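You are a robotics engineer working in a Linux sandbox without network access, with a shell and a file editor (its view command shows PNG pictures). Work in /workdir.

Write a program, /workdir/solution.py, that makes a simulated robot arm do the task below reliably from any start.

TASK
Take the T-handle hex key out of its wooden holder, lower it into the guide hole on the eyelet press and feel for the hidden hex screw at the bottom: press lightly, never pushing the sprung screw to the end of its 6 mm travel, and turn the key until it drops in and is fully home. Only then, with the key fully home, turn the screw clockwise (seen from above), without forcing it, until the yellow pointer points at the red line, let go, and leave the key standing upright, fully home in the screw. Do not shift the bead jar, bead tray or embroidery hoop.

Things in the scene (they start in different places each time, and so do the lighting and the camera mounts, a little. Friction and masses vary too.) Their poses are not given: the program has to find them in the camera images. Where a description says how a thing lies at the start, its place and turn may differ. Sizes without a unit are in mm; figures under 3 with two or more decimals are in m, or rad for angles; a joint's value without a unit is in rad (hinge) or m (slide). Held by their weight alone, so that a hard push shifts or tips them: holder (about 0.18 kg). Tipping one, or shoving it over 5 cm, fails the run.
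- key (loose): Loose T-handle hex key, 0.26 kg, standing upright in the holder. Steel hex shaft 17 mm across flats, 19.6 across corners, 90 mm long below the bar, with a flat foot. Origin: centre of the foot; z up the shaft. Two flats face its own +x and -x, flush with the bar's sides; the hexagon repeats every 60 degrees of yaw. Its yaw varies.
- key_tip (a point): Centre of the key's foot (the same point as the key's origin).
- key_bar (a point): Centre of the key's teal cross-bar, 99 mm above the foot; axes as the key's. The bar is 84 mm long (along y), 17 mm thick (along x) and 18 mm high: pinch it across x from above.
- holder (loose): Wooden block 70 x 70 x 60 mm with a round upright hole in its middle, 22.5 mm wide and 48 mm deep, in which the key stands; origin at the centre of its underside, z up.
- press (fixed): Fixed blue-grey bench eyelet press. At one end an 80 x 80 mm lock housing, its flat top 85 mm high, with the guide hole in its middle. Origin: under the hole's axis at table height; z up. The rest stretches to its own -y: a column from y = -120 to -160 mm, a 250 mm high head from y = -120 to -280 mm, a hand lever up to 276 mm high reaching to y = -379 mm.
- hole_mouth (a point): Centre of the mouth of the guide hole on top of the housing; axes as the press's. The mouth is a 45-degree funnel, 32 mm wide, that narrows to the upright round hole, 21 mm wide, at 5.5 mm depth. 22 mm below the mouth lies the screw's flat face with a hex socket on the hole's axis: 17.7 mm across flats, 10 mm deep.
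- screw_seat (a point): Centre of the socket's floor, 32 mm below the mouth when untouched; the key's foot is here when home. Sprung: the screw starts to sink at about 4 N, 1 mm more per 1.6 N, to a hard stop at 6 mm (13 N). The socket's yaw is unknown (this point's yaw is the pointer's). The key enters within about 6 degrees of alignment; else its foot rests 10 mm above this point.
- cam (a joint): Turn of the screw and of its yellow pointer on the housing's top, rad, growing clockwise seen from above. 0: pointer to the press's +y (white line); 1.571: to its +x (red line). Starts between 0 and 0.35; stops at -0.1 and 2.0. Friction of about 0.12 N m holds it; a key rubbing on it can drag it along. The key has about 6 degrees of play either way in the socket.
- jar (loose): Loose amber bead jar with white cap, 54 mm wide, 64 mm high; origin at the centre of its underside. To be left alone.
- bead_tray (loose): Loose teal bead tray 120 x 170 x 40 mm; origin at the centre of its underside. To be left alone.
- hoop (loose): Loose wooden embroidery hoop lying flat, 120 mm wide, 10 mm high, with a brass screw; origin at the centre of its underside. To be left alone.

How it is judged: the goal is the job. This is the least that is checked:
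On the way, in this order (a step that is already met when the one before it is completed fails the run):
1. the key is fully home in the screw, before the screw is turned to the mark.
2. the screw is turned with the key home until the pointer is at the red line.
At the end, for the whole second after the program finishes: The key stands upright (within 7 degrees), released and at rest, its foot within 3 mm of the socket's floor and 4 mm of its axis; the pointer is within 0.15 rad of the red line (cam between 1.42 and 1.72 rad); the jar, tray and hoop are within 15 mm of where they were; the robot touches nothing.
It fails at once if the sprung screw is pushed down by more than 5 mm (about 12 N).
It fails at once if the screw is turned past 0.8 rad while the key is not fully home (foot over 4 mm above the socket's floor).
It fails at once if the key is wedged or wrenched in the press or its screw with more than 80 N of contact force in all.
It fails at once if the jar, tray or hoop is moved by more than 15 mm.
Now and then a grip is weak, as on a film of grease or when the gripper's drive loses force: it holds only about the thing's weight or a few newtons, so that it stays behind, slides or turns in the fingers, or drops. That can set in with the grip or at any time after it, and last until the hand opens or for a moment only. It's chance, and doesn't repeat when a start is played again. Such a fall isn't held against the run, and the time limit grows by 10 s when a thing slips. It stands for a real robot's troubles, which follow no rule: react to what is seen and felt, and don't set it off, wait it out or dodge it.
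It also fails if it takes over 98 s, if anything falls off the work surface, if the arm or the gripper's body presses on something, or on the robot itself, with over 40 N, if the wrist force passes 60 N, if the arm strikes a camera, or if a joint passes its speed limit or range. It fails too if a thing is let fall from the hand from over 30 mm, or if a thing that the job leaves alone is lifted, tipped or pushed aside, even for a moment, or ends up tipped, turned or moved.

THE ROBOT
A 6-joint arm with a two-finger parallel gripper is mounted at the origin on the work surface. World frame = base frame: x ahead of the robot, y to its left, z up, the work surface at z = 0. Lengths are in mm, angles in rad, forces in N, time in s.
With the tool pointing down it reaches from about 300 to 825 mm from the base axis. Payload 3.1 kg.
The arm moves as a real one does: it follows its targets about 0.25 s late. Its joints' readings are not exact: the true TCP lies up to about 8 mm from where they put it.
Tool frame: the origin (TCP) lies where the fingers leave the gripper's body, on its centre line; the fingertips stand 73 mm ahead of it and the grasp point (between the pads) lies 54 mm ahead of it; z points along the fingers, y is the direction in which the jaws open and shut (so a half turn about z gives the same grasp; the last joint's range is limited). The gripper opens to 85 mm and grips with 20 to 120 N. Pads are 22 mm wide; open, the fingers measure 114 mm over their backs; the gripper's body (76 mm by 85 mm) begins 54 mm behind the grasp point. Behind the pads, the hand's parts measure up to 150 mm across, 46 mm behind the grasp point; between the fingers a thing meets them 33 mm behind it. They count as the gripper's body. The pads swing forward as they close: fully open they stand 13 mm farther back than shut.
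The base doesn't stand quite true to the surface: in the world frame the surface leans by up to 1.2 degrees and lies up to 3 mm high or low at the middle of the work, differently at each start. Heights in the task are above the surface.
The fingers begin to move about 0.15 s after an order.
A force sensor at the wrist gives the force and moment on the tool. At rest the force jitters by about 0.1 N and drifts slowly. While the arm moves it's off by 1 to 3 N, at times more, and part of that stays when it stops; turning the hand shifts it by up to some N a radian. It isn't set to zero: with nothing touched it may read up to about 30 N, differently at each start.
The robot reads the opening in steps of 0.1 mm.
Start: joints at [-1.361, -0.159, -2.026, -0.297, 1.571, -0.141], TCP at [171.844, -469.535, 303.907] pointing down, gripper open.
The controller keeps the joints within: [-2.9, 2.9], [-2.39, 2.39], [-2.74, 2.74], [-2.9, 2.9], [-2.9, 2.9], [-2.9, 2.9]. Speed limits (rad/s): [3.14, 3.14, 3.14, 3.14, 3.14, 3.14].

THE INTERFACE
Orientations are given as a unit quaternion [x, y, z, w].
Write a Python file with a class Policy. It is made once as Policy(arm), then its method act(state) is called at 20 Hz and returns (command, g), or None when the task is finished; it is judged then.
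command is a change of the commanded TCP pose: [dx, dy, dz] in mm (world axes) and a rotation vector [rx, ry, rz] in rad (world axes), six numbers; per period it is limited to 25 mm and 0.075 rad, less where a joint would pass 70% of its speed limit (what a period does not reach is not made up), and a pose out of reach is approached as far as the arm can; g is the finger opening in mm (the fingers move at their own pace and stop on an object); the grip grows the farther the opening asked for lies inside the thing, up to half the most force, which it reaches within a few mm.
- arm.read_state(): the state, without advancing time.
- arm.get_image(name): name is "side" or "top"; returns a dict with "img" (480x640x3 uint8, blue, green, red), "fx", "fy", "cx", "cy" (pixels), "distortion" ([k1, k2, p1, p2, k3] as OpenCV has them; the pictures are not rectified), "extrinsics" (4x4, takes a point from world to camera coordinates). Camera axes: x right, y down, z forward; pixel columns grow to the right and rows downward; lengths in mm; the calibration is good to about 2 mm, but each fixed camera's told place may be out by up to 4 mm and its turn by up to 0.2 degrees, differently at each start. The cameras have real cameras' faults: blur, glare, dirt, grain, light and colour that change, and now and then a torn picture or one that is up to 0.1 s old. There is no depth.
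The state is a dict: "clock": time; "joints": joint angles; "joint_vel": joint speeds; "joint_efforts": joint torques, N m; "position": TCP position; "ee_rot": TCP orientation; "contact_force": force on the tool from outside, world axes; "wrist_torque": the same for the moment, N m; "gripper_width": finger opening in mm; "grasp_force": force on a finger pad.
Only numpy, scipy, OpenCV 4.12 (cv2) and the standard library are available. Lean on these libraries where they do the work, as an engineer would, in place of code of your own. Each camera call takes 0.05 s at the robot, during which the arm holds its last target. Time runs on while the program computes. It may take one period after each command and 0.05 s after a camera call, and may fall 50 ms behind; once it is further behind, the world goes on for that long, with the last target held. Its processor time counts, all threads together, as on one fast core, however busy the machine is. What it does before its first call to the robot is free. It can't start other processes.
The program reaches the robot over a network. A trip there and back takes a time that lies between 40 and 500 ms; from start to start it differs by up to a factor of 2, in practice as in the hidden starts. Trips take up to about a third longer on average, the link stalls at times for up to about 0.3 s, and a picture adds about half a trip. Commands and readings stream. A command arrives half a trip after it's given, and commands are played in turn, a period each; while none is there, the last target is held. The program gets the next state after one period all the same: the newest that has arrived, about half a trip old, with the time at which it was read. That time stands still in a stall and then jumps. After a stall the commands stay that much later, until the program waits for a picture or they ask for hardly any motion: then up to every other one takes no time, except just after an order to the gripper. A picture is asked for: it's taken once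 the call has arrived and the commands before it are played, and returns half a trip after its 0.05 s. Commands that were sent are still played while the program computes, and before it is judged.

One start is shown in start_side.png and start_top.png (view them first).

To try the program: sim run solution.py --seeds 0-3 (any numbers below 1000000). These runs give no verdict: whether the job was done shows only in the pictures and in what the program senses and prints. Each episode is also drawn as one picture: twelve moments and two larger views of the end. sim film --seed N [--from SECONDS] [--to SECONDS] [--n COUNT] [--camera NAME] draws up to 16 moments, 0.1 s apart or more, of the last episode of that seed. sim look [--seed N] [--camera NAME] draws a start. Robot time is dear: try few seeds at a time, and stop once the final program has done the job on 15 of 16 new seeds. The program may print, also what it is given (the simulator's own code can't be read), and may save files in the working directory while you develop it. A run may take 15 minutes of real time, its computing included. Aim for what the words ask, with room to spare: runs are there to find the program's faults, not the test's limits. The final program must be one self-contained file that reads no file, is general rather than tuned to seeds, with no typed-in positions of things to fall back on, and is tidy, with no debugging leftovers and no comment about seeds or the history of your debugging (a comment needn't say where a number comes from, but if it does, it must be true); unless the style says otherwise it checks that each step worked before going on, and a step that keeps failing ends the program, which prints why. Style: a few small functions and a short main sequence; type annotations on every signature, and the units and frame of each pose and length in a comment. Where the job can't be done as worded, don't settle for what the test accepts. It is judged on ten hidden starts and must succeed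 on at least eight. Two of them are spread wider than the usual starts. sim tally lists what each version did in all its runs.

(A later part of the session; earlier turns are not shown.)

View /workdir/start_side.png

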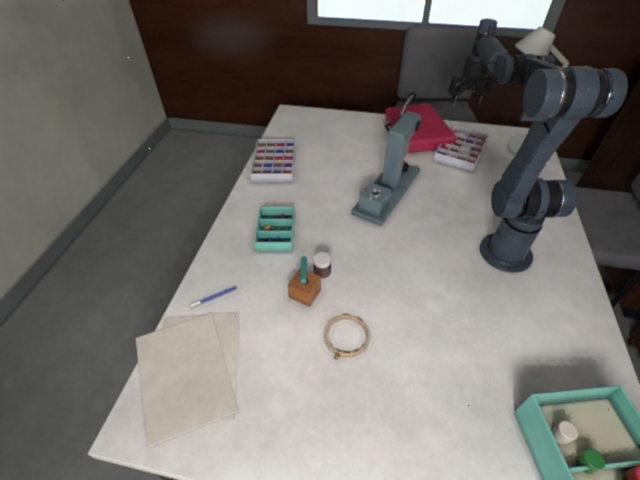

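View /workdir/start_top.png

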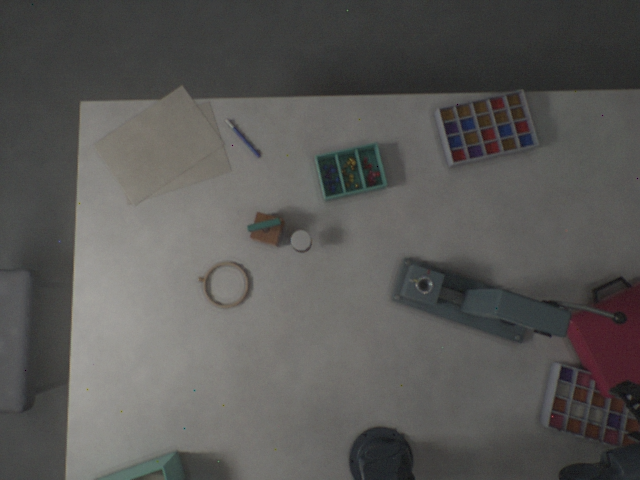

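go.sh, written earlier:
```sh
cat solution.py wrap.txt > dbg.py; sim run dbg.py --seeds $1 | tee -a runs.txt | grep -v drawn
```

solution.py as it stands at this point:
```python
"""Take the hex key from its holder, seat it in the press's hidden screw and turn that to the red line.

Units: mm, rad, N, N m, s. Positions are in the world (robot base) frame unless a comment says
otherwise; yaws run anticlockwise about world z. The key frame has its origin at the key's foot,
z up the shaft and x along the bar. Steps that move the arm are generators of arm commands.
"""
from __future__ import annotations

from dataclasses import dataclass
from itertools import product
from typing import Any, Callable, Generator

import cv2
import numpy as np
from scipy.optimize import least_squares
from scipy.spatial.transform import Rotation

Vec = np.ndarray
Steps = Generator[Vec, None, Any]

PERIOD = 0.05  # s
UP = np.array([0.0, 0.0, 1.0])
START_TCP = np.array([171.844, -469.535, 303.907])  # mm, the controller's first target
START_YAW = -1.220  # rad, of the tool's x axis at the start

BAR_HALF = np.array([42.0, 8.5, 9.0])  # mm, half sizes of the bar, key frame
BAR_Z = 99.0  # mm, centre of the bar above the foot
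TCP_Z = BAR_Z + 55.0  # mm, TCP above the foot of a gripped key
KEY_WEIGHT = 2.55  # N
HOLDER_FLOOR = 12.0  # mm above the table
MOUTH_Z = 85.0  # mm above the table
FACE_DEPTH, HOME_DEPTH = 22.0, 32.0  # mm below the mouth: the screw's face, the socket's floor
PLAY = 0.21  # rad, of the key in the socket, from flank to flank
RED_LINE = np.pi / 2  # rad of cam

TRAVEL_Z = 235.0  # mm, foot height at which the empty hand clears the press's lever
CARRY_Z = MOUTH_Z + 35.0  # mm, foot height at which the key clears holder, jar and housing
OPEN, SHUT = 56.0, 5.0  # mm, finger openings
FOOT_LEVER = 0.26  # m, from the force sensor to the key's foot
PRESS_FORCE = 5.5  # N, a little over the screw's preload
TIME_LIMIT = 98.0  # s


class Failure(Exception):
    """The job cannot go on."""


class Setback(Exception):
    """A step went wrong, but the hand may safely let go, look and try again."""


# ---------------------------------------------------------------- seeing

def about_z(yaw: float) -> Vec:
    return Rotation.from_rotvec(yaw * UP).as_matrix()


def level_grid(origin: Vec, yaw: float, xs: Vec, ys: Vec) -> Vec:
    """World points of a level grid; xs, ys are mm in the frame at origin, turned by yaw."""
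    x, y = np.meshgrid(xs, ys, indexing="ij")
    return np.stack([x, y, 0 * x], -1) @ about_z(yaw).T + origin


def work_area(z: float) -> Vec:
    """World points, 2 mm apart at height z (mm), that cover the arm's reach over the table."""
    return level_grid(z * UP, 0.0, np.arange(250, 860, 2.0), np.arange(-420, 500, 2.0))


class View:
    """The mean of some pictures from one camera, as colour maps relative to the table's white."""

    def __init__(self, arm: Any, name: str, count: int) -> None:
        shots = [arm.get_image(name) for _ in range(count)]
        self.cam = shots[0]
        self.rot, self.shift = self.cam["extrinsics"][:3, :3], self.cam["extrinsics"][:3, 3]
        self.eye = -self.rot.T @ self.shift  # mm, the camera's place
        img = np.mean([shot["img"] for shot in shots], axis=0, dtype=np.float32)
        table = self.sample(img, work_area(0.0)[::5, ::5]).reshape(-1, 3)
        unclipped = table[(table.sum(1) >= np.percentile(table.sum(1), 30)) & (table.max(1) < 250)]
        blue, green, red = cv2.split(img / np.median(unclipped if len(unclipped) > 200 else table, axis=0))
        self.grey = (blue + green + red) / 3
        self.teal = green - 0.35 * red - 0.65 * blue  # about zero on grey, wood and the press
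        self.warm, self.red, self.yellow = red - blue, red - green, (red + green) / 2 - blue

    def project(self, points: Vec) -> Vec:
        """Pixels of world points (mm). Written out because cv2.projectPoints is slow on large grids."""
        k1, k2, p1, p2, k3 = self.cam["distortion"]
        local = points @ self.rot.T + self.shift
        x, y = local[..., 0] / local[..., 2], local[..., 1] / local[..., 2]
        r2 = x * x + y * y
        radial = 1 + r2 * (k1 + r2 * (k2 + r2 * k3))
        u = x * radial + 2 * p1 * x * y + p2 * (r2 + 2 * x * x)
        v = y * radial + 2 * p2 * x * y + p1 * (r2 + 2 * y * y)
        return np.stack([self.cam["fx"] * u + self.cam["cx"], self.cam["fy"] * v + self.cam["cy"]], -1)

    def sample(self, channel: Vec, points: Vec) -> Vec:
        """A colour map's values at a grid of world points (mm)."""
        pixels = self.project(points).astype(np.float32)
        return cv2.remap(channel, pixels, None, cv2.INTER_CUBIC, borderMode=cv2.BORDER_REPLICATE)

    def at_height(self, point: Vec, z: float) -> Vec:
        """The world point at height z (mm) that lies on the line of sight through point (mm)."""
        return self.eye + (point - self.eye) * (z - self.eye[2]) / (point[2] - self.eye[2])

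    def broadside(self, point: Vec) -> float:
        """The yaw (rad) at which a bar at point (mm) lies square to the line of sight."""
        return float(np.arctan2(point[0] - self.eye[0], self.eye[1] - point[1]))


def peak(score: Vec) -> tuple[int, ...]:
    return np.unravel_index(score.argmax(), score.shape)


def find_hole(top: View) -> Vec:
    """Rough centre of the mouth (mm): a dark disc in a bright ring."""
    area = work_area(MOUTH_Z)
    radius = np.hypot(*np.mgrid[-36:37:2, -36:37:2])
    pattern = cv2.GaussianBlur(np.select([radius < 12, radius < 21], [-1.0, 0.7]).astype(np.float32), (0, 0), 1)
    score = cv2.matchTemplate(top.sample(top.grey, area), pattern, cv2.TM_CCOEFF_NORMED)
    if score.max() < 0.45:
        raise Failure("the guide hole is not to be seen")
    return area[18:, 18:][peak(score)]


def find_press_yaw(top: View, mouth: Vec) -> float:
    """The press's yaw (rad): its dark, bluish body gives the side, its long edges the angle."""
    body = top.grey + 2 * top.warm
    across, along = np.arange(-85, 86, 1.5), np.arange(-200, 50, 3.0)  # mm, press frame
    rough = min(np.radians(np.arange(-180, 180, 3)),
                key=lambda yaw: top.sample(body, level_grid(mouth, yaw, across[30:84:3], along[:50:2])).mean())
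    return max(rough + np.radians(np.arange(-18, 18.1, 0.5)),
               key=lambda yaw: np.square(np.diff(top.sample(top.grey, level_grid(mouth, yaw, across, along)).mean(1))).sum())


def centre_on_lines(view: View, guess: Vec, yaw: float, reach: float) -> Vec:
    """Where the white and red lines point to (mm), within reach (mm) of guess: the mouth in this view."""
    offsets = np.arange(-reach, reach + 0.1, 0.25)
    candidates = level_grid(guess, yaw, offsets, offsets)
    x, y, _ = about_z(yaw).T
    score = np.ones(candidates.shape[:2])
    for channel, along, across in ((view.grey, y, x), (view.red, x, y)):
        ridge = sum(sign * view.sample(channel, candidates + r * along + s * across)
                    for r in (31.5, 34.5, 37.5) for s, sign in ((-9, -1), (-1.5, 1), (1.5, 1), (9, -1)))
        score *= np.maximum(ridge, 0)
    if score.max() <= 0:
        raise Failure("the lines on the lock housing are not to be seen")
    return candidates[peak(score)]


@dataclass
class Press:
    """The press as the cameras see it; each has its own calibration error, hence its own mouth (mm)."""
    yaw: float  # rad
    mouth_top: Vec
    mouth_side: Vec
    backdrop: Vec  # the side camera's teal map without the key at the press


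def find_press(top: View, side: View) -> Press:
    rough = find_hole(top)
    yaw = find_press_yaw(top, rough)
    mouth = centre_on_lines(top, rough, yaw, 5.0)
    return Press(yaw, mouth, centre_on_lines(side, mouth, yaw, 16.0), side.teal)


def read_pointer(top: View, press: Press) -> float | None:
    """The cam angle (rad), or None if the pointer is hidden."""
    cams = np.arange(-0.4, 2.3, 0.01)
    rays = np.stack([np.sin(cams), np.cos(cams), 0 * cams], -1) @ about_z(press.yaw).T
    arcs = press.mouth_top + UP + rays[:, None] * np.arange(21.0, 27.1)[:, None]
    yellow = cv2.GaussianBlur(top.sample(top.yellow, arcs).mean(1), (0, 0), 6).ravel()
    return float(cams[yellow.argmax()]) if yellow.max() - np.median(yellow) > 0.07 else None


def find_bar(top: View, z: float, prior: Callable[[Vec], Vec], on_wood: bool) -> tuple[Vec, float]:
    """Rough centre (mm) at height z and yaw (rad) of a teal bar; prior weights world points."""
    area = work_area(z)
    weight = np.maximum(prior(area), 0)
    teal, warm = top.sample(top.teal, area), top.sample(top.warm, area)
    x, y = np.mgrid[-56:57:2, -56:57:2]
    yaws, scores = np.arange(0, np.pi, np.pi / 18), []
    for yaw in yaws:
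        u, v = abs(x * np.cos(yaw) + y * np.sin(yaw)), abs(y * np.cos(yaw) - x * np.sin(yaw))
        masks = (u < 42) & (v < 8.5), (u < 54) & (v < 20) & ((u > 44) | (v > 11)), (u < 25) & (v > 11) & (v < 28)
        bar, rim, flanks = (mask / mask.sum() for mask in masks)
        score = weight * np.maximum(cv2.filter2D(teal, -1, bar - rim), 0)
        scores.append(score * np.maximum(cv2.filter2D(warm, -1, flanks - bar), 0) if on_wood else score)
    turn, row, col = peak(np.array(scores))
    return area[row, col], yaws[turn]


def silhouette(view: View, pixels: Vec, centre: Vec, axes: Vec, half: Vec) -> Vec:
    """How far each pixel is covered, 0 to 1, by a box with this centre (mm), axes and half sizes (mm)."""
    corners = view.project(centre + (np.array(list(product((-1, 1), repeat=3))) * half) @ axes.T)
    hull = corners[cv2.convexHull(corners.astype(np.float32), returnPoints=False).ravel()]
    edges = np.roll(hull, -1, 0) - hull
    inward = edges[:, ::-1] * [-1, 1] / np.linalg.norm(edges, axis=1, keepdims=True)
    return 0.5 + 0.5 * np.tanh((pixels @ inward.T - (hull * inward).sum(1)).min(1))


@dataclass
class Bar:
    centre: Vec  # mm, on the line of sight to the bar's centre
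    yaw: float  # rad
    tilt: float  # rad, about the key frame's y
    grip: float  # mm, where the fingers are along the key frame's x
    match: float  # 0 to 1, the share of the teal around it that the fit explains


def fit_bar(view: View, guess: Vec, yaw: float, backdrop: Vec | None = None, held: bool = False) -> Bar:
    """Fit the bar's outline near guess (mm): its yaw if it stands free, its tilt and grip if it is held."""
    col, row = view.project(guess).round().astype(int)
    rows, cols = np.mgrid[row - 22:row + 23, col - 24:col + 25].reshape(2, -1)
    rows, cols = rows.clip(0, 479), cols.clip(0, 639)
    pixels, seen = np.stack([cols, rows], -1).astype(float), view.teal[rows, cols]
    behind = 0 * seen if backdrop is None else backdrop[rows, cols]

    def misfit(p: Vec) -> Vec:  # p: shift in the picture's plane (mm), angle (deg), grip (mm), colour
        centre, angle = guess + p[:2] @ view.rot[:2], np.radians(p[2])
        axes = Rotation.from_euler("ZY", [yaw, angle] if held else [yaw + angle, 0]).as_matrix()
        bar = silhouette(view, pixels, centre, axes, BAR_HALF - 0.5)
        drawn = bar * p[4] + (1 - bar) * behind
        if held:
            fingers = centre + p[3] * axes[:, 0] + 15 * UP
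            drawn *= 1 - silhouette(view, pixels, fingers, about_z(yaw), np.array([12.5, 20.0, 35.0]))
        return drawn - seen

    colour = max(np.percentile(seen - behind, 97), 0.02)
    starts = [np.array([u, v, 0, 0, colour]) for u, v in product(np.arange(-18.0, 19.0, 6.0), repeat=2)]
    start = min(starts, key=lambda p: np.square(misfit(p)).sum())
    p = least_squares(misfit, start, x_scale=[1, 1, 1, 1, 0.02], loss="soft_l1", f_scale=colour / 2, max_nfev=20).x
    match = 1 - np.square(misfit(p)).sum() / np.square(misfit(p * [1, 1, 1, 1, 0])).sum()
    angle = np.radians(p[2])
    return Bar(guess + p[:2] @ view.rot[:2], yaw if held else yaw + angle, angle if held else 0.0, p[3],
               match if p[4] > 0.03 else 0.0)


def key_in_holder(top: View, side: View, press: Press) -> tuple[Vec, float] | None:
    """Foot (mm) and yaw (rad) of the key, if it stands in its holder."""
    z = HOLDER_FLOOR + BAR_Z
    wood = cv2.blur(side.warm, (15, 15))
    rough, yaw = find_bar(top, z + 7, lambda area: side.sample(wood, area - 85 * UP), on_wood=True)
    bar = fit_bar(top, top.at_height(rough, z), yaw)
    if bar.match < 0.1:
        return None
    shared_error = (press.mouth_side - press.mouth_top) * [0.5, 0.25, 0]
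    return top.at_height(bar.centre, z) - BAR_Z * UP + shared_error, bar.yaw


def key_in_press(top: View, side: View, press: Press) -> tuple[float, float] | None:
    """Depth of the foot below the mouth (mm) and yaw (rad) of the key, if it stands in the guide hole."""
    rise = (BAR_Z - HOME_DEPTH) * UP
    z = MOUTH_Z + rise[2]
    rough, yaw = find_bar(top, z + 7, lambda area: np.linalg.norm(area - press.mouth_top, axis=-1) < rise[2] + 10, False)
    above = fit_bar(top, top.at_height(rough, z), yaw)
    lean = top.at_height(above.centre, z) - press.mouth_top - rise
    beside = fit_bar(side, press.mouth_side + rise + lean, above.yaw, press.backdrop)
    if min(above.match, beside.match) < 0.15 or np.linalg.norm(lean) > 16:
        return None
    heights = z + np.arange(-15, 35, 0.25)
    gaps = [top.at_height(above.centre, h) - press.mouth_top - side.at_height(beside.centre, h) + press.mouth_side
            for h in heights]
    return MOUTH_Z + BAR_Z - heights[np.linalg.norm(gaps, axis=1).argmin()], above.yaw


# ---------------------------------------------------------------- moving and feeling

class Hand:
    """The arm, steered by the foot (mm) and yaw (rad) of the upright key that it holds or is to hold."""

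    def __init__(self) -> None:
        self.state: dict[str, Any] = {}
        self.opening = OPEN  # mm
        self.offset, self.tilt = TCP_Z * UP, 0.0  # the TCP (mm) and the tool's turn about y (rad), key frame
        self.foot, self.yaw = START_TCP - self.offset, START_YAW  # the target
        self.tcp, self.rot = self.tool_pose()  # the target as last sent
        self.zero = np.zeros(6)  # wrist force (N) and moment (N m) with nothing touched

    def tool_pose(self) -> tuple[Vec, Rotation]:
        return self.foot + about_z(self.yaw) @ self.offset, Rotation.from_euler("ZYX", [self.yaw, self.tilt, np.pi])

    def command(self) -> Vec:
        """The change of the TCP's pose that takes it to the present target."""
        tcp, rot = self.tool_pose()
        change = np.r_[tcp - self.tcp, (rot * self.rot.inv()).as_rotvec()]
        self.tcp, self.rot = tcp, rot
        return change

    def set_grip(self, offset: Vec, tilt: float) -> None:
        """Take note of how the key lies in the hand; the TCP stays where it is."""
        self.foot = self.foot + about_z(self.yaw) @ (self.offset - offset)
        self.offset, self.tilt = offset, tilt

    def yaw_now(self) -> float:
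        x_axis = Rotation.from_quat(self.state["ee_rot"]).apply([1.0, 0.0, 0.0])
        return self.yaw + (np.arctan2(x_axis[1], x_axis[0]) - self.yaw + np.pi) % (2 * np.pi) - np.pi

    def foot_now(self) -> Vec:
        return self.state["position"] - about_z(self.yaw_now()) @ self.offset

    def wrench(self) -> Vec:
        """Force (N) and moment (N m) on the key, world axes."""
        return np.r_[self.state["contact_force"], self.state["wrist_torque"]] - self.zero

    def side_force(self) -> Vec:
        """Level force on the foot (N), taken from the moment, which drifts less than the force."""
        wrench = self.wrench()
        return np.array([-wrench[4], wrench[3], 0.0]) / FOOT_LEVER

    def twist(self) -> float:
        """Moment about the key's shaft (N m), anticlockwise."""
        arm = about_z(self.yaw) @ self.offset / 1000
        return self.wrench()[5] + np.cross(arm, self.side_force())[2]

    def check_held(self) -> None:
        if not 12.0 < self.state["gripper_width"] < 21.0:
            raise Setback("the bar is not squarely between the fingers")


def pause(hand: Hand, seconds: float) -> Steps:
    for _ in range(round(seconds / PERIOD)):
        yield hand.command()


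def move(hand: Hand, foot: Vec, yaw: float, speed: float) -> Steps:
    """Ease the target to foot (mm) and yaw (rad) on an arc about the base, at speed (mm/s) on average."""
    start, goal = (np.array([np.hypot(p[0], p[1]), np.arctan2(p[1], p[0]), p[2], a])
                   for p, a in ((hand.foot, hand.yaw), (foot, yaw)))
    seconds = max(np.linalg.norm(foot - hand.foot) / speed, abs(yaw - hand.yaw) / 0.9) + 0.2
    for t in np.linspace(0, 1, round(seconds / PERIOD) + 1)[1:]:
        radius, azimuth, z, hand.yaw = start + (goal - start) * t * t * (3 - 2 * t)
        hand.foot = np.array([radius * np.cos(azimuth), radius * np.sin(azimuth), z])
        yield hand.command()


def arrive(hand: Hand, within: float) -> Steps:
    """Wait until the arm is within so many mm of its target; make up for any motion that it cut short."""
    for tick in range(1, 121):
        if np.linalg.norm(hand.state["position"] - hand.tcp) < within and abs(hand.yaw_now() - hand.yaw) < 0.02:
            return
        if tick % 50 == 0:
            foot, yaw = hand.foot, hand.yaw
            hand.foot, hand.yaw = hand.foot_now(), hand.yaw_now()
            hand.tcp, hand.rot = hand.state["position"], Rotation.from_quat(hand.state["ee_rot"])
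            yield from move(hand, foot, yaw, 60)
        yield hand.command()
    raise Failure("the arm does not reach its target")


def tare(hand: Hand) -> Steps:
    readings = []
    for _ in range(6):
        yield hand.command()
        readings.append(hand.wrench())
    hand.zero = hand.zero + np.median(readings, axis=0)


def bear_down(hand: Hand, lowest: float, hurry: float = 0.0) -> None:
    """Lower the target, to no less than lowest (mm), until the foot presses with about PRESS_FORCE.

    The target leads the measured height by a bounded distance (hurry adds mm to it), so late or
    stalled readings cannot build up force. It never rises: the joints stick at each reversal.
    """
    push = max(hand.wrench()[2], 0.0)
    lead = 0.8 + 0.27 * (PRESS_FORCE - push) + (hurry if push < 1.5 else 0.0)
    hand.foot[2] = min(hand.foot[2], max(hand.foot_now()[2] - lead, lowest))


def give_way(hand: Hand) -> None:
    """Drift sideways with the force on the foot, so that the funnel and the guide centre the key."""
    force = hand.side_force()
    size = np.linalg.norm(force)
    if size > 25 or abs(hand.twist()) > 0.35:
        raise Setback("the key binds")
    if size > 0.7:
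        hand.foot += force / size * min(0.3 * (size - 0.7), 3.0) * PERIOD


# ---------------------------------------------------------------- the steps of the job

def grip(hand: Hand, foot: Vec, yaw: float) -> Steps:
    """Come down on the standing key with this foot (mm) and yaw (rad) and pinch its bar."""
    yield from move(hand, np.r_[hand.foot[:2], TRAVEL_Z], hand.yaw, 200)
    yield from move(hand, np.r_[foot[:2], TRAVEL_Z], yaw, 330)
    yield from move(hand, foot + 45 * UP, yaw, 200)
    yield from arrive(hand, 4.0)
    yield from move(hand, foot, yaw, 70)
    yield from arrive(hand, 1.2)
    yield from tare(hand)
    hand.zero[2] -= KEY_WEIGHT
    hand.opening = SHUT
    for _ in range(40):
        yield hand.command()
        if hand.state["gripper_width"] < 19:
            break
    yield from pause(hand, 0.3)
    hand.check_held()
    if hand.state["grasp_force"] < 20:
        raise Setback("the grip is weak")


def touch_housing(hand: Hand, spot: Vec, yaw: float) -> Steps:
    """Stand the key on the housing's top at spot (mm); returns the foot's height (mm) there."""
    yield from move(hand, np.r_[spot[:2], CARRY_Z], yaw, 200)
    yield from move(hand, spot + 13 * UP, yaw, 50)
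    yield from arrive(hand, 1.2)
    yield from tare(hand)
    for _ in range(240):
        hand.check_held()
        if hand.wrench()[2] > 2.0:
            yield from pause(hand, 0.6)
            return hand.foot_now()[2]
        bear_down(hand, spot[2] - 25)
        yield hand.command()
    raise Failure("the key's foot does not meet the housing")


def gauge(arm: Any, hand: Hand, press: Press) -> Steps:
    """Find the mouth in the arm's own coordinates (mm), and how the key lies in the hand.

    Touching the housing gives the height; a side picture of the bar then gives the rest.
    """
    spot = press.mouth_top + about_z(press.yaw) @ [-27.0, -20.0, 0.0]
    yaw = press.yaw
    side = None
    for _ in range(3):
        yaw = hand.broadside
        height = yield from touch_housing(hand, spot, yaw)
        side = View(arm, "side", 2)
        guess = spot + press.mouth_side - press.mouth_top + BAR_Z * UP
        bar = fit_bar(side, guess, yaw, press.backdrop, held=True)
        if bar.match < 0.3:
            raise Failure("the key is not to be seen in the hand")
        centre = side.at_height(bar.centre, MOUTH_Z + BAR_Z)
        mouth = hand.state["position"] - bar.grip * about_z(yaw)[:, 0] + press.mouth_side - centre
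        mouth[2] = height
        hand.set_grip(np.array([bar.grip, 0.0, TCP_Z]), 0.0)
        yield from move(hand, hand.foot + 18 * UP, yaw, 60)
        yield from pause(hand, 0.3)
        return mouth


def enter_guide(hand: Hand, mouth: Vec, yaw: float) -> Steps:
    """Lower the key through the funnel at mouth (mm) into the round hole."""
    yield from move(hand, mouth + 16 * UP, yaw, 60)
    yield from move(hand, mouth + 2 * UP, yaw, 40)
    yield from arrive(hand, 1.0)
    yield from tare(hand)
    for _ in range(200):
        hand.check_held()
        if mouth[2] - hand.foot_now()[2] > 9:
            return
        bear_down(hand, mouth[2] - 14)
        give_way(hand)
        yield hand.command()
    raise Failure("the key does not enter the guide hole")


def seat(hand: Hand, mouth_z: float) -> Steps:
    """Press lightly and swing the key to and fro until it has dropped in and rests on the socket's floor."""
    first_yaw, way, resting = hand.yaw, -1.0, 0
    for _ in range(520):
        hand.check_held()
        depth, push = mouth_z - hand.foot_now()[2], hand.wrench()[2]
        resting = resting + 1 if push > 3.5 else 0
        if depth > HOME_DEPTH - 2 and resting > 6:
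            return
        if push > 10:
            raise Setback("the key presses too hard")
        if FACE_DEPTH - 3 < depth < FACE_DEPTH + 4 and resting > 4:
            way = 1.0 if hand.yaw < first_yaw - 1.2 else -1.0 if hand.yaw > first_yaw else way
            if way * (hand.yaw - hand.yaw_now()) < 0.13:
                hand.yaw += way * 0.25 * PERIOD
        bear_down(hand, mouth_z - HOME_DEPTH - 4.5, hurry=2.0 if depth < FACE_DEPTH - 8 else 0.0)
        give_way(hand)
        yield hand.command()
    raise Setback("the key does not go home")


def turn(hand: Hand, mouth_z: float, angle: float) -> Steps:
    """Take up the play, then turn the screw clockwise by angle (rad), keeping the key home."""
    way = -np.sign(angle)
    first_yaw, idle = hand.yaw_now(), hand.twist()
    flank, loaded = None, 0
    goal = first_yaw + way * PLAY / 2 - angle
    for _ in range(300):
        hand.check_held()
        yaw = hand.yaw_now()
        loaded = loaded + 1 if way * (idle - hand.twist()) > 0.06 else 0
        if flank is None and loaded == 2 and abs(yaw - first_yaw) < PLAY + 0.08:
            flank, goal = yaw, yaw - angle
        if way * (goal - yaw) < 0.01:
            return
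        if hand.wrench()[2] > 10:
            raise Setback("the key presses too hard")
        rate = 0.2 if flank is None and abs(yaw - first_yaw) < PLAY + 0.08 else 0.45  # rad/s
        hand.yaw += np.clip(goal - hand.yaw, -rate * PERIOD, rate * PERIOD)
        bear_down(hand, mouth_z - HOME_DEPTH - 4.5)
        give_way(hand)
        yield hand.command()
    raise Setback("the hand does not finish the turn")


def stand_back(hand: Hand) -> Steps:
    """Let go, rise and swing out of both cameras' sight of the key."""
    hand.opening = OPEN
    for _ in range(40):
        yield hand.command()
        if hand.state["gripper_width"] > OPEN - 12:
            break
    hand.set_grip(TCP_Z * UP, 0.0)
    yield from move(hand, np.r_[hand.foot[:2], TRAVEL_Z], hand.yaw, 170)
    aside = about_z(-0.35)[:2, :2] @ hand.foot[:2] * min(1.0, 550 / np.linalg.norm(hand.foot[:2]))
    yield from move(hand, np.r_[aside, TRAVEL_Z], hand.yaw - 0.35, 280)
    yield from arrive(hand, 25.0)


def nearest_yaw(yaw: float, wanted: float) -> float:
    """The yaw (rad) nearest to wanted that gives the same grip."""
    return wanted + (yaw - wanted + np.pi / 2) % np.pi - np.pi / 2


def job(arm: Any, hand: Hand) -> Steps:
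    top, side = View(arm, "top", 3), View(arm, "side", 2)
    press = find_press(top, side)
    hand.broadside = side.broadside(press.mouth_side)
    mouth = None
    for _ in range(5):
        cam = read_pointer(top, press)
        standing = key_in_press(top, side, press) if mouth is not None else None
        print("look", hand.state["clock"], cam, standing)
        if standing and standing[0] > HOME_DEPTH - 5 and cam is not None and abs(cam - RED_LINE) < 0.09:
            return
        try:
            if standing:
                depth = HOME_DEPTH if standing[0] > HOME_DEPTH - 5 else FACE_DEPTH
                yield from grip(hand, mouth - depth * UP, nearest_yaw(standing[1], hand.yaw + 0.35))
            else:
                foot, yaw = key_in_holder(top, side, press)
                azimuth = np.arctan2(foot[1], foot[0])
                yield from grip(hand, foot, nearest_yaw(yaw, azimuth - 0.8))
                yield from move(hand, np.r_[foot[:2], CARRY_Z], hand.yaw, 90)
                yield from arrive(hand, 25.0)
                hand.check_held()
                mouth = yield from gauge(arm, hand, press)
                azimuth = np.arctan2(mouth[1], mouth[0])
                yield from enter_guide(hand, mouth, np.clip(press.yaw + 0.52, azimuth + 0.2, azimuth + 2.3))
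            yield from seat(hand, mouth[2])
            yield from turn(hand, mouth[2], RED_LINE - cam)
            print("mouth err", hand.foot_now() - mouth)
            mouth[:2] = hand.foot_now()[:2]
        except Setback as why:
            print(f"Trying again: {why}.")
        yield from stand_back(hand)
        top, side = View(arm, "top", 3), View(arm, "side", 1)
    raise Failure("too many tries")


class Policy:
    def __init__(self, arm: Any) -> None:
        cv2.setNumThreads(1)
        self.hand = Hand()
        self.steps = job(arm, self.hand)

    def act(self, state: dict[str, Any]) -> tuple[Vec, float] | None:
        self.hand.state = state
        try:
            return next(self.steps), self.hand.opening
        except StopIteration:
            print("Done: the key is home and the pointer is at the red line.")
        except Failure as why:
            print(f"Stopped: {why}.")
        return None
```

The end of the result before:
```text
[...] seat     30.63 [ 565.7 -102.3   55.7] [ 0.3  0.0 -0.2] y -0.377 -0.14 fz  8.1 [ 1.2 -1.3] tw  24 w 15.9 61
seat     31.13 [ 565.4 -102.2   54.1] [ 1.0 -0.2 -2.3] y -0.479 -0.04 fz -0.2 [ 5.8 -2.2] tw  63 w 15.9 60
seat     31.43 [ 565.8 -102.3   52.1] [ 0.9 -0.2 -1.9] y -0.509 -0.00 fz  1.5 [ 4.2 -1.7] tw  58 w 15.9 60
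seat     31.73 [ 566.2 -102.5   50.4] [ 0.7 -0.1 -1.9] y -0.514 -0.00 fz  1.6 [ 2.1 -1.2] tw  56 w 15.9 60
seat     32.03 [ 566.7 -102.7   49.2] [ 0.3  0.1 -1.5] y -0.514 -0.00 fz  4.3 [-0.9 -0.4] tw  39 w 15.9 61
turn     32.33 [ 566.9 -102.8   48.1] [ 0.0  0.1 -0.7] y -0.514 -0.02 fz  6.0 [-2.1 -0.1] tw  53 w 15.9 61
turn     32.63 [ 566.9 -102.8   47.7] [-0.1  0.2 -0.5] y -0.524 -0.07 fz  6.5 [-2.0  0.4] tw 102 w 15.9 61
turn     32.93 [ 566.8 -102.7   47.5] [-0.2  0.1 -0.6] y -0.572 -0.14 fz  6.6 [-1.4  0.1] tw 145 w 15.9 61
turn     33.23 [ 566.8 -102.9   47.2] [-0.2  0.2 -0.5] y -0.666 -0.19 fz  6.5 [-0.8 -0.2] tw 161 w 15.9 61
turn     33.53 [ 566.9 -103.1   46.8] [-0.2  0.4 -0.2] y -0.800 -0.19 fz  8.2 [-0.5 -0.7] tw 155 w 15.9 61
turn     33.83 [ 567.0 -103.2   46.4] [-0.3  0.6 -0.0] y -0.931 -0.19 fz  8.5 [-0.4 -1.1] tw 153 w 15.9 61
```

```bash
cd /workdir; python3 - <<'E'
s=open('solution.py').read()
def rep(a,b):
    global s
    assert s.count(a)==1,a
    s=s.replace(a,b)
def between(a,b,new):
    global s
    i=s.index(a);j=s.index(b,i);s=s[:i]+new+s[j:]
rep("PRESS_FORCE = 5.5  # N, a little over the screw's preload\nTIME_LIMIT = 98.0  # s\n",
    "PRESSING = 4.3  # N, a little over the screw's preload\nFIRM_GRIP = 45.0  # N on a pad; a sound grip gives about 60\n")
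between("def fit_bar(","def key_in_holder",'''def fit_bar(view: View, guess: Vec, yaw: float, backdrop: Vec | None = None, hand_tilt: float | None = None) -> Bar:
    """Fit the bar's outline near guess (mm): its yaw or, in a hand with hand_tilt (rad), its tilt and grip."""
    held = hand_tilt is not None
    col, row = view.project(guess).round().astype(int)
    rows, cols = np.mgrid[row - 22:row + 23, col - 24:col + 25].reshape(2, -1)
    rows, cols = rows.clip(0, view.teal.shape[0] - 1), cols.clip(0, view.teal.shape[1] - 1)
    pixels, seen = np.stack([cols, rows], -1).astype(float), view.teal[rows, cols]
    behind = 0 * seen if backdrop is None else backdrop[rows, cols]
    hand_axes = Rotation.from_euler("ZY", [yaw, hand_tilt or 0.0]).as_matrix()
    near = np.sign(hand_axes[:2, 0] @ (view.eye - guess)[:2])  # which end of the bar is in front of the fingers

    def misfit(p: Vec) -> Vec:  # p: shift in the picture's plane (mm), angle (deg), grip (mm), colour
        centre, angle = guess + p[:2] @ view.rot[:2], np.radians(p[2])
        axes = Rotation.from_euler("ZY", [yaw, angle] if held else [yaw + angle, 0]).as_matrix()
        bar = silhouette(view, pixels, centre, axes, BAR_HALF)
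        drawn = bar * p[4] + (1 - bar) * behind
        if held:
            pads = centre + p[3] * axes[:, 0]
            fingers = silhouette(view, pixels, pads + 15 * hand_axes[:, 2], hand_axes, FINGERS_HALF)
            in_front = bar * silhouette(view, pixels, pads + near * 44 * axes[:, 0], axes, BAR_HALF - [12, 0, 0])
            drawn *= 1 - fingers * (1 - in_front)
        return drawn - seen

    colour = max(np.percentile(seen - behind, 98), 0.02)
    starts = [np.array([u, v, 0, 0, colour]) for u, v in product(np.arange(-18.0, 19.0, 6.0), repeat=2)]
    start = min(starts, key=lambda p: np.square(misfit(p)).sum())
    p = least_squares(misfit, start, x_scale=[1, 1, 1, 1, 0.02], loss="soft_l1", f_scale=colour / 2, max_nfev=20).x
    match = 1 - np.square(misfit(p)).sum() / np.square(misfit(p * [1, 1, 1, 1, 0])).sum()
    angle = np.radians(p[2])
    return Bar(guess + p[:2] @ view.rot[:2], yaw if held else yaw + angle, angle if held else 0.0, p[3],
               match if p[4] > 0.03 else 0.0)


''')
rep("BAR_HALF = np.array([42.0, 8.5, 9.0])  # mm, half sizes of the bar, key frame\n",
    "BAR_HALF = np.array([41.5, 8.0, 8.5])  # mm, half sizes of the bar's rounded outline, key frame\n"
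    "FINGERS_HALF = np.array([12.5, 20.0, 35.0])  # mm, half sizes of a box around the shut fingers, tool frame\n")
rep("""    backdrop: Vec  # the side camera's teal map without the key at the press
""","""    backdrop: Vec  # the side camera's teal map without the key at the press
    facing: float  # rad, the yaw at which a bar over the mouth lies square to the side camera
""")
rep("16.0), side.teal)","16.0), side.teal, side.broadside(mouth))")
rep('''    def set_grip(self, offset: Vec, tilt: float) -> None:
        """Take note of how the key lies in the hand; the TCP stays where it is."""
        self.foot = self.foot + about_z(self.yaw) @ (self.offset - offset)
        self.offset, self.tilt = offset, tilt
''','''    def set_grip(self, along: float, tilt: float) -> None:
        """Note that the pads are along mm from the bar's centre and that the tool's tilt (rad) rights the key."""
        offset = np.array([along + REACH * np.sin(tilt), 0.0, BAR_Z + REACH * np.cos(tilt)])
        self.foot = self.foot + about_z(self.yaw) @ (self.offset - offset)
        self.offset, self.upright_tilt = offset, tilt
''')
rep("TCP_Z = BAR_Z + 55.0  # mm, TCP above the foot of a gripped key\n","REACH = 55.0  # mm, from the TCP to the centre of a gripped bar\n")
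rep('''        self.offset, self.tilt = TCP_Z * UP, 0.0  # the TCP (mm) and the tool's turn about y (rad), key frame
''','''        self.offset = (BAR_Z + REACH) * UP  # mm, the TCP in the key frame
        self.tilt = self.upright_tilt = 0.0  # rad, the tool's turn about the key frame's y: present and wanted
''')
rep('''        self.zero = np.zeros(6)  # wrist force (N) and moment (N m) with nothing touched
''','''        self.zero = np.zeros(6)  # wrist force (N) and moment (N m) with nothing touched
        self.readings: deque[Vec] = deque(maxlen=3)

    def sense(self, state: dict[str, Any]) -> None:
        self.state = state
        self.readings.append(np.r_[state["contact_force"], state["wrist_torque"]])
''')
rep("from dataclasses","from collections import deque\nfrom dataclasses")
rep('''return np.r_[self.state["contact_force"], self.state["wrist_torque"]] - self.zero''','''return np.median(self.readings, axis=0) - self.zero''')
rep("self.hand.state = state","self.hand.sense(state)")
rep('''            raise Setback("the bar is not squarely between the fingers")
''','''            raise Setback("the bar is not squarely between the fingers")

    def check_gentle(self) -> None:
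        if self.wrench()[2] > 10 or np.linalg.norm(self.side_force()) > 20 or abs(self.twist()) > 0.33:
            raise Setback("the key meets too much force")
''')
rep('''p[2], a])
                   for p, a in ((hand.foot, hand.yaw), (foot, yaw)))''','''p[2], *angles])
                   for p, *angles in ((hand.foot, hand.yaw, hand.tilt), (foot, yaw, hand.upright_tilt)))''')
rep("abs(yaw - hand.yaw) / 0.9)","abs(goal - start)[3:].max() / 0.9)")
rep("radius, azimuth, z, hand.yaw = ","radius, azimuth, z, hand.yaw, hand.tilt = ")
between("def bear_down(","# ---------------------------------------------------------------- the steps",'''def bear_down(hand: Hand, lowest: float, hurry: float = 0.0) -> None:
    """Lower the target, to no less than lowest (mm), while the foot presses with less than PRESSING.

    The target leads the measured height by a bounded distance (hurry adds mm to it), so late or
    stalled readings cannot build up force. It never rises: the joints stick at each reversal.
    """
    push = max(hand.wrench()[2], 0.0)
    if push < PRESSING:
        lead = 2.0 - 0.22 * push + (hurry if push < 1.5 else 0.0)
        hand.foot[2] = min(hand.foot[2], max(hand.foot_now()[2] - lead, lowest))


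def give_way(hand: Hand) -> None:
    """Drift sideways with the force on the foot, so that the funnel and the guide centre the key."""
    force = hand.side_force()
    size = np.linalg.norm(force)
    if size > 0.7:
        hand.foot += force / size * min(0.35 * (size - 0.7), 3.0) * PERIOD


def fingers(hand: Hand, opening: float) -> Steps:
    """Order an opening (mm) and wait until the fingers are near it or on the bar."""
    hand.opening = opening
    for _ in range(40):
        yield hand.command()
        if abs(hand.state["gripper_width"] - opening) < 13:
            break
    yield from pause(hand, 0.25)


''')
between("    hand.opening = SHUT\n","def turn(",'''    for _ in range(3):
        yield from fingers(hand, SHUT)
        hand.check_held()
        if hand.state["grasp_force"] > FIRM_GRIP:
            return
        yield from fingers(hand, OPEN)
    raise Setback("the grip stays weak")


def take_key(hand: Hand, foot: Vec, yaw: float) -> Steps:
    """Draw the key, standing with this foot (mm) and yaw (rad), out of its holder."""
    yield from grip(hand, foot, nearest_yaw(yaw, azimuth_of(foot) - 0.8))
    yield from move(hand, np.r_[foot[:2], CARRY_Z], hand.yaw, 80)
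    yield from arrive(hand, 20.0)
    hand.check_held()


def touch_housing(hand: Hand, spot: Vec, yaw: float) -> Steps:
    """Stand the key on the housing's top at spot (mm), with this yaw (rad)."""
    yield from move(hand, np.r_[spot[:2], CARRY_Z], yaw, 180)
    hand.check_held()
    yield from move(hand, spot + 15 * UP, yaw, 45)
    yield from arrive(hand, 1.2)
    yield from tare(hand)
    for _ in range(240):
        hand.check_held()
        if hand.wrench()[2] > 1.8:
            yield from pause(hand, 0.5)
            return
        bear_down(hand, spot[2] - 20, hurry=0.3)
        yield hand.command()
    raise Failure("the key's foot does not meet the housing")


@dataclass
class Hole:
    """The guide hole as the arm knows it."""
    mouth: Vec  # mm, the arm's reading of the foot when that is at the mouth's centre
    to_side: Vec  # mm, from such a reading to where the side camera sees the same point


def gauge(arm: Any, hand: Hand, press: Press) -> Steps:
    """Measure how the key lies in the hand and return the Hole.

    Touching the housing gives the height; a side picture of the bar then gives the rest.
    """
    spot = press.mouth_top + about_z(press.yaw) @ [-27.0, -20.0, 0.0]
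    for _ in range(3):
        yield from touch_housing(hand, spot, press.facing)
        side = View(arm, "side", 2)
        yield from pause(hand, 0.1)
        guess = spot + press.mouth_side - press.mouth_top + BAR_Z * UP
        bar = fit_bar(side, guess, press.facing, press.backdrop, hand.tilt)
        askew = abs(bar.tilt) > 0.05
        if bar.match > 0.3:
            hand.set_grip(bar.grip, hand.tilt - bar.tilt * askew)
        to_side = side.at_height(bar.centre, MOUTH_Z + BAR_Z) - BAR_Z * UP - hand.foot_now()
        yield from move(hand, hand.foot + 22 * UP, hand.yaw, 50)
        yield from pause(hand, 0.3)
        if bar.match > 0.3 and not askew:
            return Hole(press.mouth_side - to_side, to_side)
    raise Failure("the key does not show upright in the hand")


def feel_into_funnel(hand: Hand, mouth_z: float) -> Steps:
    """Lower the key; returns whether its foot got past the funnel below mouth_z (mm)."""
    depths = deque(maxlen=70)
    while len(depths) < depths.maxlen or depths[-1] - depths[0] > 0.5:
        hand.check_held()
        depths.append(mouth_z - hand.foot_now()[2])
        if depths[-1] > 11:
            return True
        bear_down(hand, mouth_z - 16)
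        give_way(hand)
        yield hand.command()
    return False


def enter_guide(hand: Hand, hole: Hole, press: Press) -> Steps:
    """Put the key into the guide hole, at a yaw that leaves the wrist room to search and turn."""
    yaw = np.clip(press.yaw + 0.52, azimuth_of(hole.mouth) + 0.2, azimuth_of(hole.mouth) + 2.3)
    for aside in ((0, 0, 0), (0, 7, 0), (0, -7, 0), (7, 0, 0), (-7, 0, 0)):  # mm
        yield from move(hand, hole.mouth + aside + 16 * UP, yaw, 60)
        yield from move(hand, hole.mouth + aside + 3 * UP, yaw, 40)
        yield from arrive(hand, 1.0)
        yield from tare(hand)
        if (yield from feel_into_funnel(hand, hole.mouth[2])):
            return
        yield from move(hand, np.r_[hand.foot[:2], hole.mouth[2] + 16], yaw, 25)
    raise Failure("the key does not enter the guide hole")


def seat(hand: Hand, hole: Hole) -> Steps:
    """Press lightly and swing the key to and fro until it has dropped in and rests on the socket's floor."""
    first_yaw, way, resting = hand.yaw, -1.0, 0
    for _ in range(480):
        hand.check_held()
        hand.check_gentle()
        hole.mouth[:2] = hand.foot_now()[:2]
        depth = hole.mouth[2] - hand.foot_now()[2]
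        resting = resting + 1 if hand.wrench()[2] > PRESSING - 0.7 else 0
        if depth > HOME_DEPTH - 2.5 and resting > 8:
            return
        if depth > HOME_DEPTH + 3.5:
            raise Setback("the key slides in the fingers")
        if depth < HOME_DEPTH - 2.5 and resting > 4:
            way = 1.0 if hand.yaw < first_yaw - 1.2 else -1.0 if hand.yaw > first_yaw else way
            if way * (hand.yaw - hand.yaw_now()) < 0.11:
                hand.yaw += way * 0.22 * PERIOD
        bear_down(hand, hole.mouth[2] - HOME_DEPTH - 4.5, hurry=2.0 if depth < FACE_DEPTH - 9 else 0.0)
        give_way(hand)
        yield hand.command()
    raise Setback("the key does not go home")


def check_home(arm: Any, hand: Hand, hole: Hole, press: Press) -> None:
    """See that the bar is as low as a key that is home has it: a slip in the fingers can fool the feel."""
    side = View(arm, "side", 2)
    home = hole.mouth + hole.to_side + (BAR_Z - HOME_DEPTH) * UP
    bar = fit_bar(side, home, hand.yaw_now(), press.backdrop, hand.tilt)
    rise = (side.project(bar.centre) - side.project(home))[1] / (side.project(home + UP) - side.project(home))[1]
    print(" rise", rise)
    if bar.match < 0.2 or rise > 4.0:
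        raise Setback("the key does not show as home")


''')
between("def turn(","def stand_back",'''def turn(hand: Hand, hole: Hole, angle: float) -> Steps:
    """Take up the play, then turn the screw clockwise by angle (rad), keeping the key home."""
    way, first_yaw = -np.sign(angle), hand.yaw_now()
    goal, in_play = first_yaw + way * PLAY / 2 - angle, True
    for _ in range(300):
        hand.check_held()
        hand.check_gentle()
        yaw = hand.yaw_now()
        if in_play and -way * hand.twist() > 0.09:
            goal, in_play = yaw - angle, False
        in_play = in_play and abs(yaw - first_yaw) < PLAY + 0.08
        if way * (goal - yaw) < 0.01:
            return
        step = (0.2 if in_play else 0.45) * PERIOD
        hand.yaw += np.clip(goal - hand.yaw, -step, step)
        bear_down(hand, hole.mouth[2] - HOME_DEPTH - 4.5)
        give_way(hand)
        yield hand.command()
    raise Setback("the hand does not finish the turn")


''')
between("    hand.opening = OPEN\n    for _","    yield from move(hand, np.r_[hand.foot[:2], TRAVEL_Z], hand.yaw, 170)","    yield from fingers(hand, OPEN)\n    hand.set_grip(0.0, 0.0)\n")
rep('''def nearest_yaw(yaw: float, wanted: float) -> float:
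    """The yaw (rad) nearest to wanted that gives the same grip."""
    return wanted + (yaw - wanted + np.pi / 2) % np.pi - np.pi / 2


''','')
rep('''def pause(''','''def azimuth_of(point: Vec) -> float:
    return float(np.arctan2(point[1], point[0]))


def nearest_yaw(yaw: float, wanted: float) -> float:
    """The yaw (rad) nearest to wanted that gives the same grip."""
    return wanted + (yaw - wanted + np.pi / 2) % np.pi - np.pi / 2


def pause(''')
rep("np.arctan2(p[1], p[0]), p[2]","azimuth_of(p), p[2]")
between("def job(","class Policy",'''def job(arm: Any, hand: Hand) -> Steps:
    """Look, do what remains to be done, stand back and look again, until the pictures show the job done."""
    top, side = View(arm, "top", 3), View(arm, "side", 2)
    press, hole = find_press(top, side), None
    for _ in range(5):
        cam = read_pointer(top, press)
        in_press = key_in_press(top, side, press) if hole else None
        print("look", hand.state["clock"], cam, in_press)
        home = in_press is not None and in_press[0] > HOME_DEPTH - 5
        if cam is None:
            raise Failure("the pointer is not to be seen")
        if home and abs(cam - RED_LINE) < 0.09:
            return
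        try:
            if in_press:
                foot = hole.mouth - (HOME_DEPTH if home else FACE_DEPTH) * UP
                yield from grip(hand, foot, nearest_yaw(in_press[1], hand.yaw + 0.35))
            else:
                yield from take_key(hand, *key_in_holder(top, side, press))
                hole = yield from gauge(arm, hand, press)
                m0 = hole.mouth.copy()
                yield from enter_guide(hand, hole, press)
            yield from seat(hand, hole)
            print(" err", (hand.foot_now() - m0).round(1))
            check_home(arm, hand, hole, press)
            yield from turn(hand, hole, RED_LINE - cam)
        except Setback as why:
            print(f"Trying again: {why}.")
        if hole:
            press.mouth_side = hole.mouth + hole.to_side
        yield from stand_back(hand)
        top, side = View(arm, "top", 3), View(arm, "side", 2)
    raise Failure("too many tries")


''')
rep("-> tuple[Vec, float] | None:\n    \"\"\"Foot (mm) and yaw (rad) of the key, if it stands in its holder.","-> tuple[Vec, float]:\n    \"\"\"Foot (mm) and yaw (rad) of the key that stands in its holder.")
rep("    if bar.match < 0.1:\n        return None","    if bar.match < 0.1:\n        raise Failure(\"the key stands neither in its holder nor in the press\")")
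open('solution.py','w').write(s)
w=open('wrap.txt').read().replace("held=False","held=None").replace("return r\n","return r\n")
w=w.replace("            nm=","""            ins=[l for l in _LOG if l['n'][:1] in(['seat'],['turn'])]
            if ins: print('max fz %.1f side %.1f tw %.2f'%(max(l['w'][2] for l in ins),max(np.linalg.norm(l['sf']) for l in ins),max(abs(l['tw']) for l in ins)),'q6 %.2f'%max(abs(l['st']['joints'][5]) for l in _LOG))
            wk=[l['st']['clock'] for a,l in zip(_LOG,_LOG[20:]) if a['g']<10 and l['g']<10 and l['st']['grasp_force']<50]
            if wk: print('WEAK',wk[0],wk[-1])
            nm=""")
open('wrap.txt','w').write(w)
E
bash go.sh 1-4
```

```text
seed 1: ran (59.45 s, 0.51 s of it while the program computed)
  peaks (forces smoothed over 0.04 s; joint_speed as a share of its limit): {'wrist_N': 10.53, 'joint_speed': 0.28}
  printed:
    look 0.0 0.16000000000000048 None
     fit [-0.2 -0.6 -0. ] yaw 1.062 tilt 0.0 grip 0.0 match 0.92
     fit [ 0.4 -0.2  0.3] yaw 0.183 tilt 0.7 grip -3.1 match 0.80
     err [  5.   -1.2 -34.5]
     fit [-1.9  0.9 -1.2] yaw 0.082 tilt 1.0 grip 0.9 match 0.83
     rise -2.336303995785801
     fit [-1.1  1.1 -0.2] yaw 1.704 tilt 0.0 grip 0.0 match 0.90
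     fit [-5.7 -1.1  0. ] yaw 1.693 tilt 0.0 grip 0.0 match 0.79
    look 56.9583 1.5500000000000016 (np.float64(31.25), np.float64(1.7042013828149332))
    Done: the key is home and the pointer is at the red line.
    max fz 8.5 side 9.3 tw 0.24 q6 1.58
    log 15997152153
seed 2: ran (91.52 s, 1.57 s of it while the program computed)
  peaks (forces smoothed over 0.04 s; joint_speed as a share of its limit): {'wrist_N': 8.65, 'joint_speed': 0.5}
  printed:
    look 0.0 0.26000000000000056 None
     fit [ 0.6 -2.8  0.1] yaw 1.818 tilt 0.0 grip 0.0 match 0.82
     fit [-2.5 -2.7  2. ] yaw 0.154 tilt 1.2 grip 5.4 match 0.86
     err [  0.9   5.2 -32.6]
     fit [ 0.5  0.9 -0.7] yaw -0.349 tilt 3.2 grip 11.5 match 0.75
     rise -1.2970808956442343
    Trying again: the key meets too much force.
     fit [-0.5  1.3 -0.1] yaw 1.582 tilt 0.0 grip 0.0 match 0.86
     fit [-2.  -0.7  0.2] yaw 1.613 tilt 0.0 grip 0.0 match 0.81
    look 49.2333 1.4200000000000017 (np.float64(31.0), np.float64(1.5816630149275428))
     err [  0.6   4.8 -32.7]
     fit [ 1.1 -7.5  7. ] yaw -1.561 tilt -24.4 grip 28.4 match 0.61
     rise 13.074773093203252
    Trying again: the key does not show as home.
     fit [-0.  1. -0.] yaw 1.536 tilt 0.0 grip 0.0 match 0.84
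     fit [-1.8 -0.2 -0.2] yaw 1.577 tilt 0.0 grip 0.0 match 0.82
    look 59.1167 1.4200000000000017 (np.float64(32.0), np.float64(1.5360490556249444))
     err [  0.5   4.6 -32.5]
     fit [ 1.7 -7.5  7.1] yaw -1.606 tilt -26.9 grip 26.2 match 0.64
     rise 13.138105081858713
    Trying again: the key does not show as home.
     fit [-0.5  1.1 -0.1] yaw 1.519 tilt 0.0 grip 0.0 match 0.84
     fit [-0.7  0.9 -0.9] yaw 1.571 tilt 0.0 grip -0.0 match 0.80
    look 69.0417 1.4300000000000015 (np.float64(34.0), np.float64(1.5194176103373813))
     err [  0.3   4.3 -32.6]
     fit [ 2.2 -7.8  7.5] yaw -1.623 tilt -32.8 grip 24.8 match 0.66
     rise 13.972580183438344
    Trying again: the key does not show as home.
     fit [-0.  -0.3  0. ] yaw 1.506 tilt 0.0 grip 0.0 match 0.84
     fit [-1.1  0.6 -0.8] yaw 1.554 tilt 0.0 grip 0.0 match 0.81
    look 79.1833 1.4200000000000017 (np.float64(33.75), np.float64(1.5056561914245723))
     err [  0.2   4.  -32.6]
     fit [ 1.2 -4.6  4.4] yaw -1.637 tilt -12.8 grip 26.0 match 0.63
     rise 8.130075244997943
    Trying again: the key does not show as home.
    Stopped: too many tries.
    max fz 9.9 side 5.9 tw 0.18 q6 1.51
    log 16042536211
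seed 3: ran (46.53 s, 0.62 s of it while the program computed)
  peaks (forces smoothed over 0.04 s; joint_speed as a share of its limit): {'wrist_N': 9.2, 'joint_speed': 0.46}
  printed:
    look 0.0 0.16000000000000048 None
     fit [ 0.8 -1.9  0.1] yaw 1.558 tilt 0.0 grip 0.0 match 0.64
     fit [-3.5 -2.   1.2] yaw 0.086 tilt 0.5 grip 5.0 match 0.88
     err [ -0.1   5.9 -32.5]
     fit [-0.5  0.  -0.1] yaw 0.526 tilt -1.7 grip -1.1 match 0.83
     rise -0.22158693824210465
    Trying again: the key meets too much force.
     fit [ 1.2 -0.7  0.2] yaw 2.337 tilt 0.0 grip 0.0 match 0.87
     fit [-0.9 -2.5  2.2] yaw 2.297 tilt 0.0 grip 0.0 match 0.94
    look 43.925 1.4900000000000015 (np.float64(27.25), np.float64(2.33681815985454))
    Done: the key is home and the pointer is at the red line.
    max fz 9.8 side 7.0 tw 0.17 q6 1.65
    log 15969148379
seed 4: ran (44.45 s, 0.46 s of it while the program computed)
  peaks (forces smoothed over 0.04 s; joint_speed as a share of its limit): {'wrist_N': 8.7, 'joint_speed': 0.46}
  printed:
    look 0.0 0.15000000000000047 None
     fit [-0.8 -1.6 -0.2] yaw 1.308 tilt 0.0 grip 1.3 match 0.74
     fit [-0.2 -0.6  0.5] yaw 0.134 tilt 2.5 grip 0.7 match 0.70
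     err [ -1.3   4.3 -30.6]
     fit [-0.5  0.5 -0.6] yaw -0.185 tilt 2.8 grip 11.1 match 0.60
     rise -1.1454601281833667
     fit [ 0.2 -0.2  0. ] yaw 1.436 tilt 0.0 grip 0.0 match 0.85
     fit [ 1.1 -0.8  0.9] yaw 1.414 tilt 0.0 grip 0.0 match 0.67
    look 41.9667 1.5400000000000018 (np.float64(30.25), np.float64(1.4361698255221633))
    Done: the key is home and the pointer is at the red line.
    max fz 6.9 side 7.5 tw 0.23 q6 2.16
    log 15968530462
4 run
```

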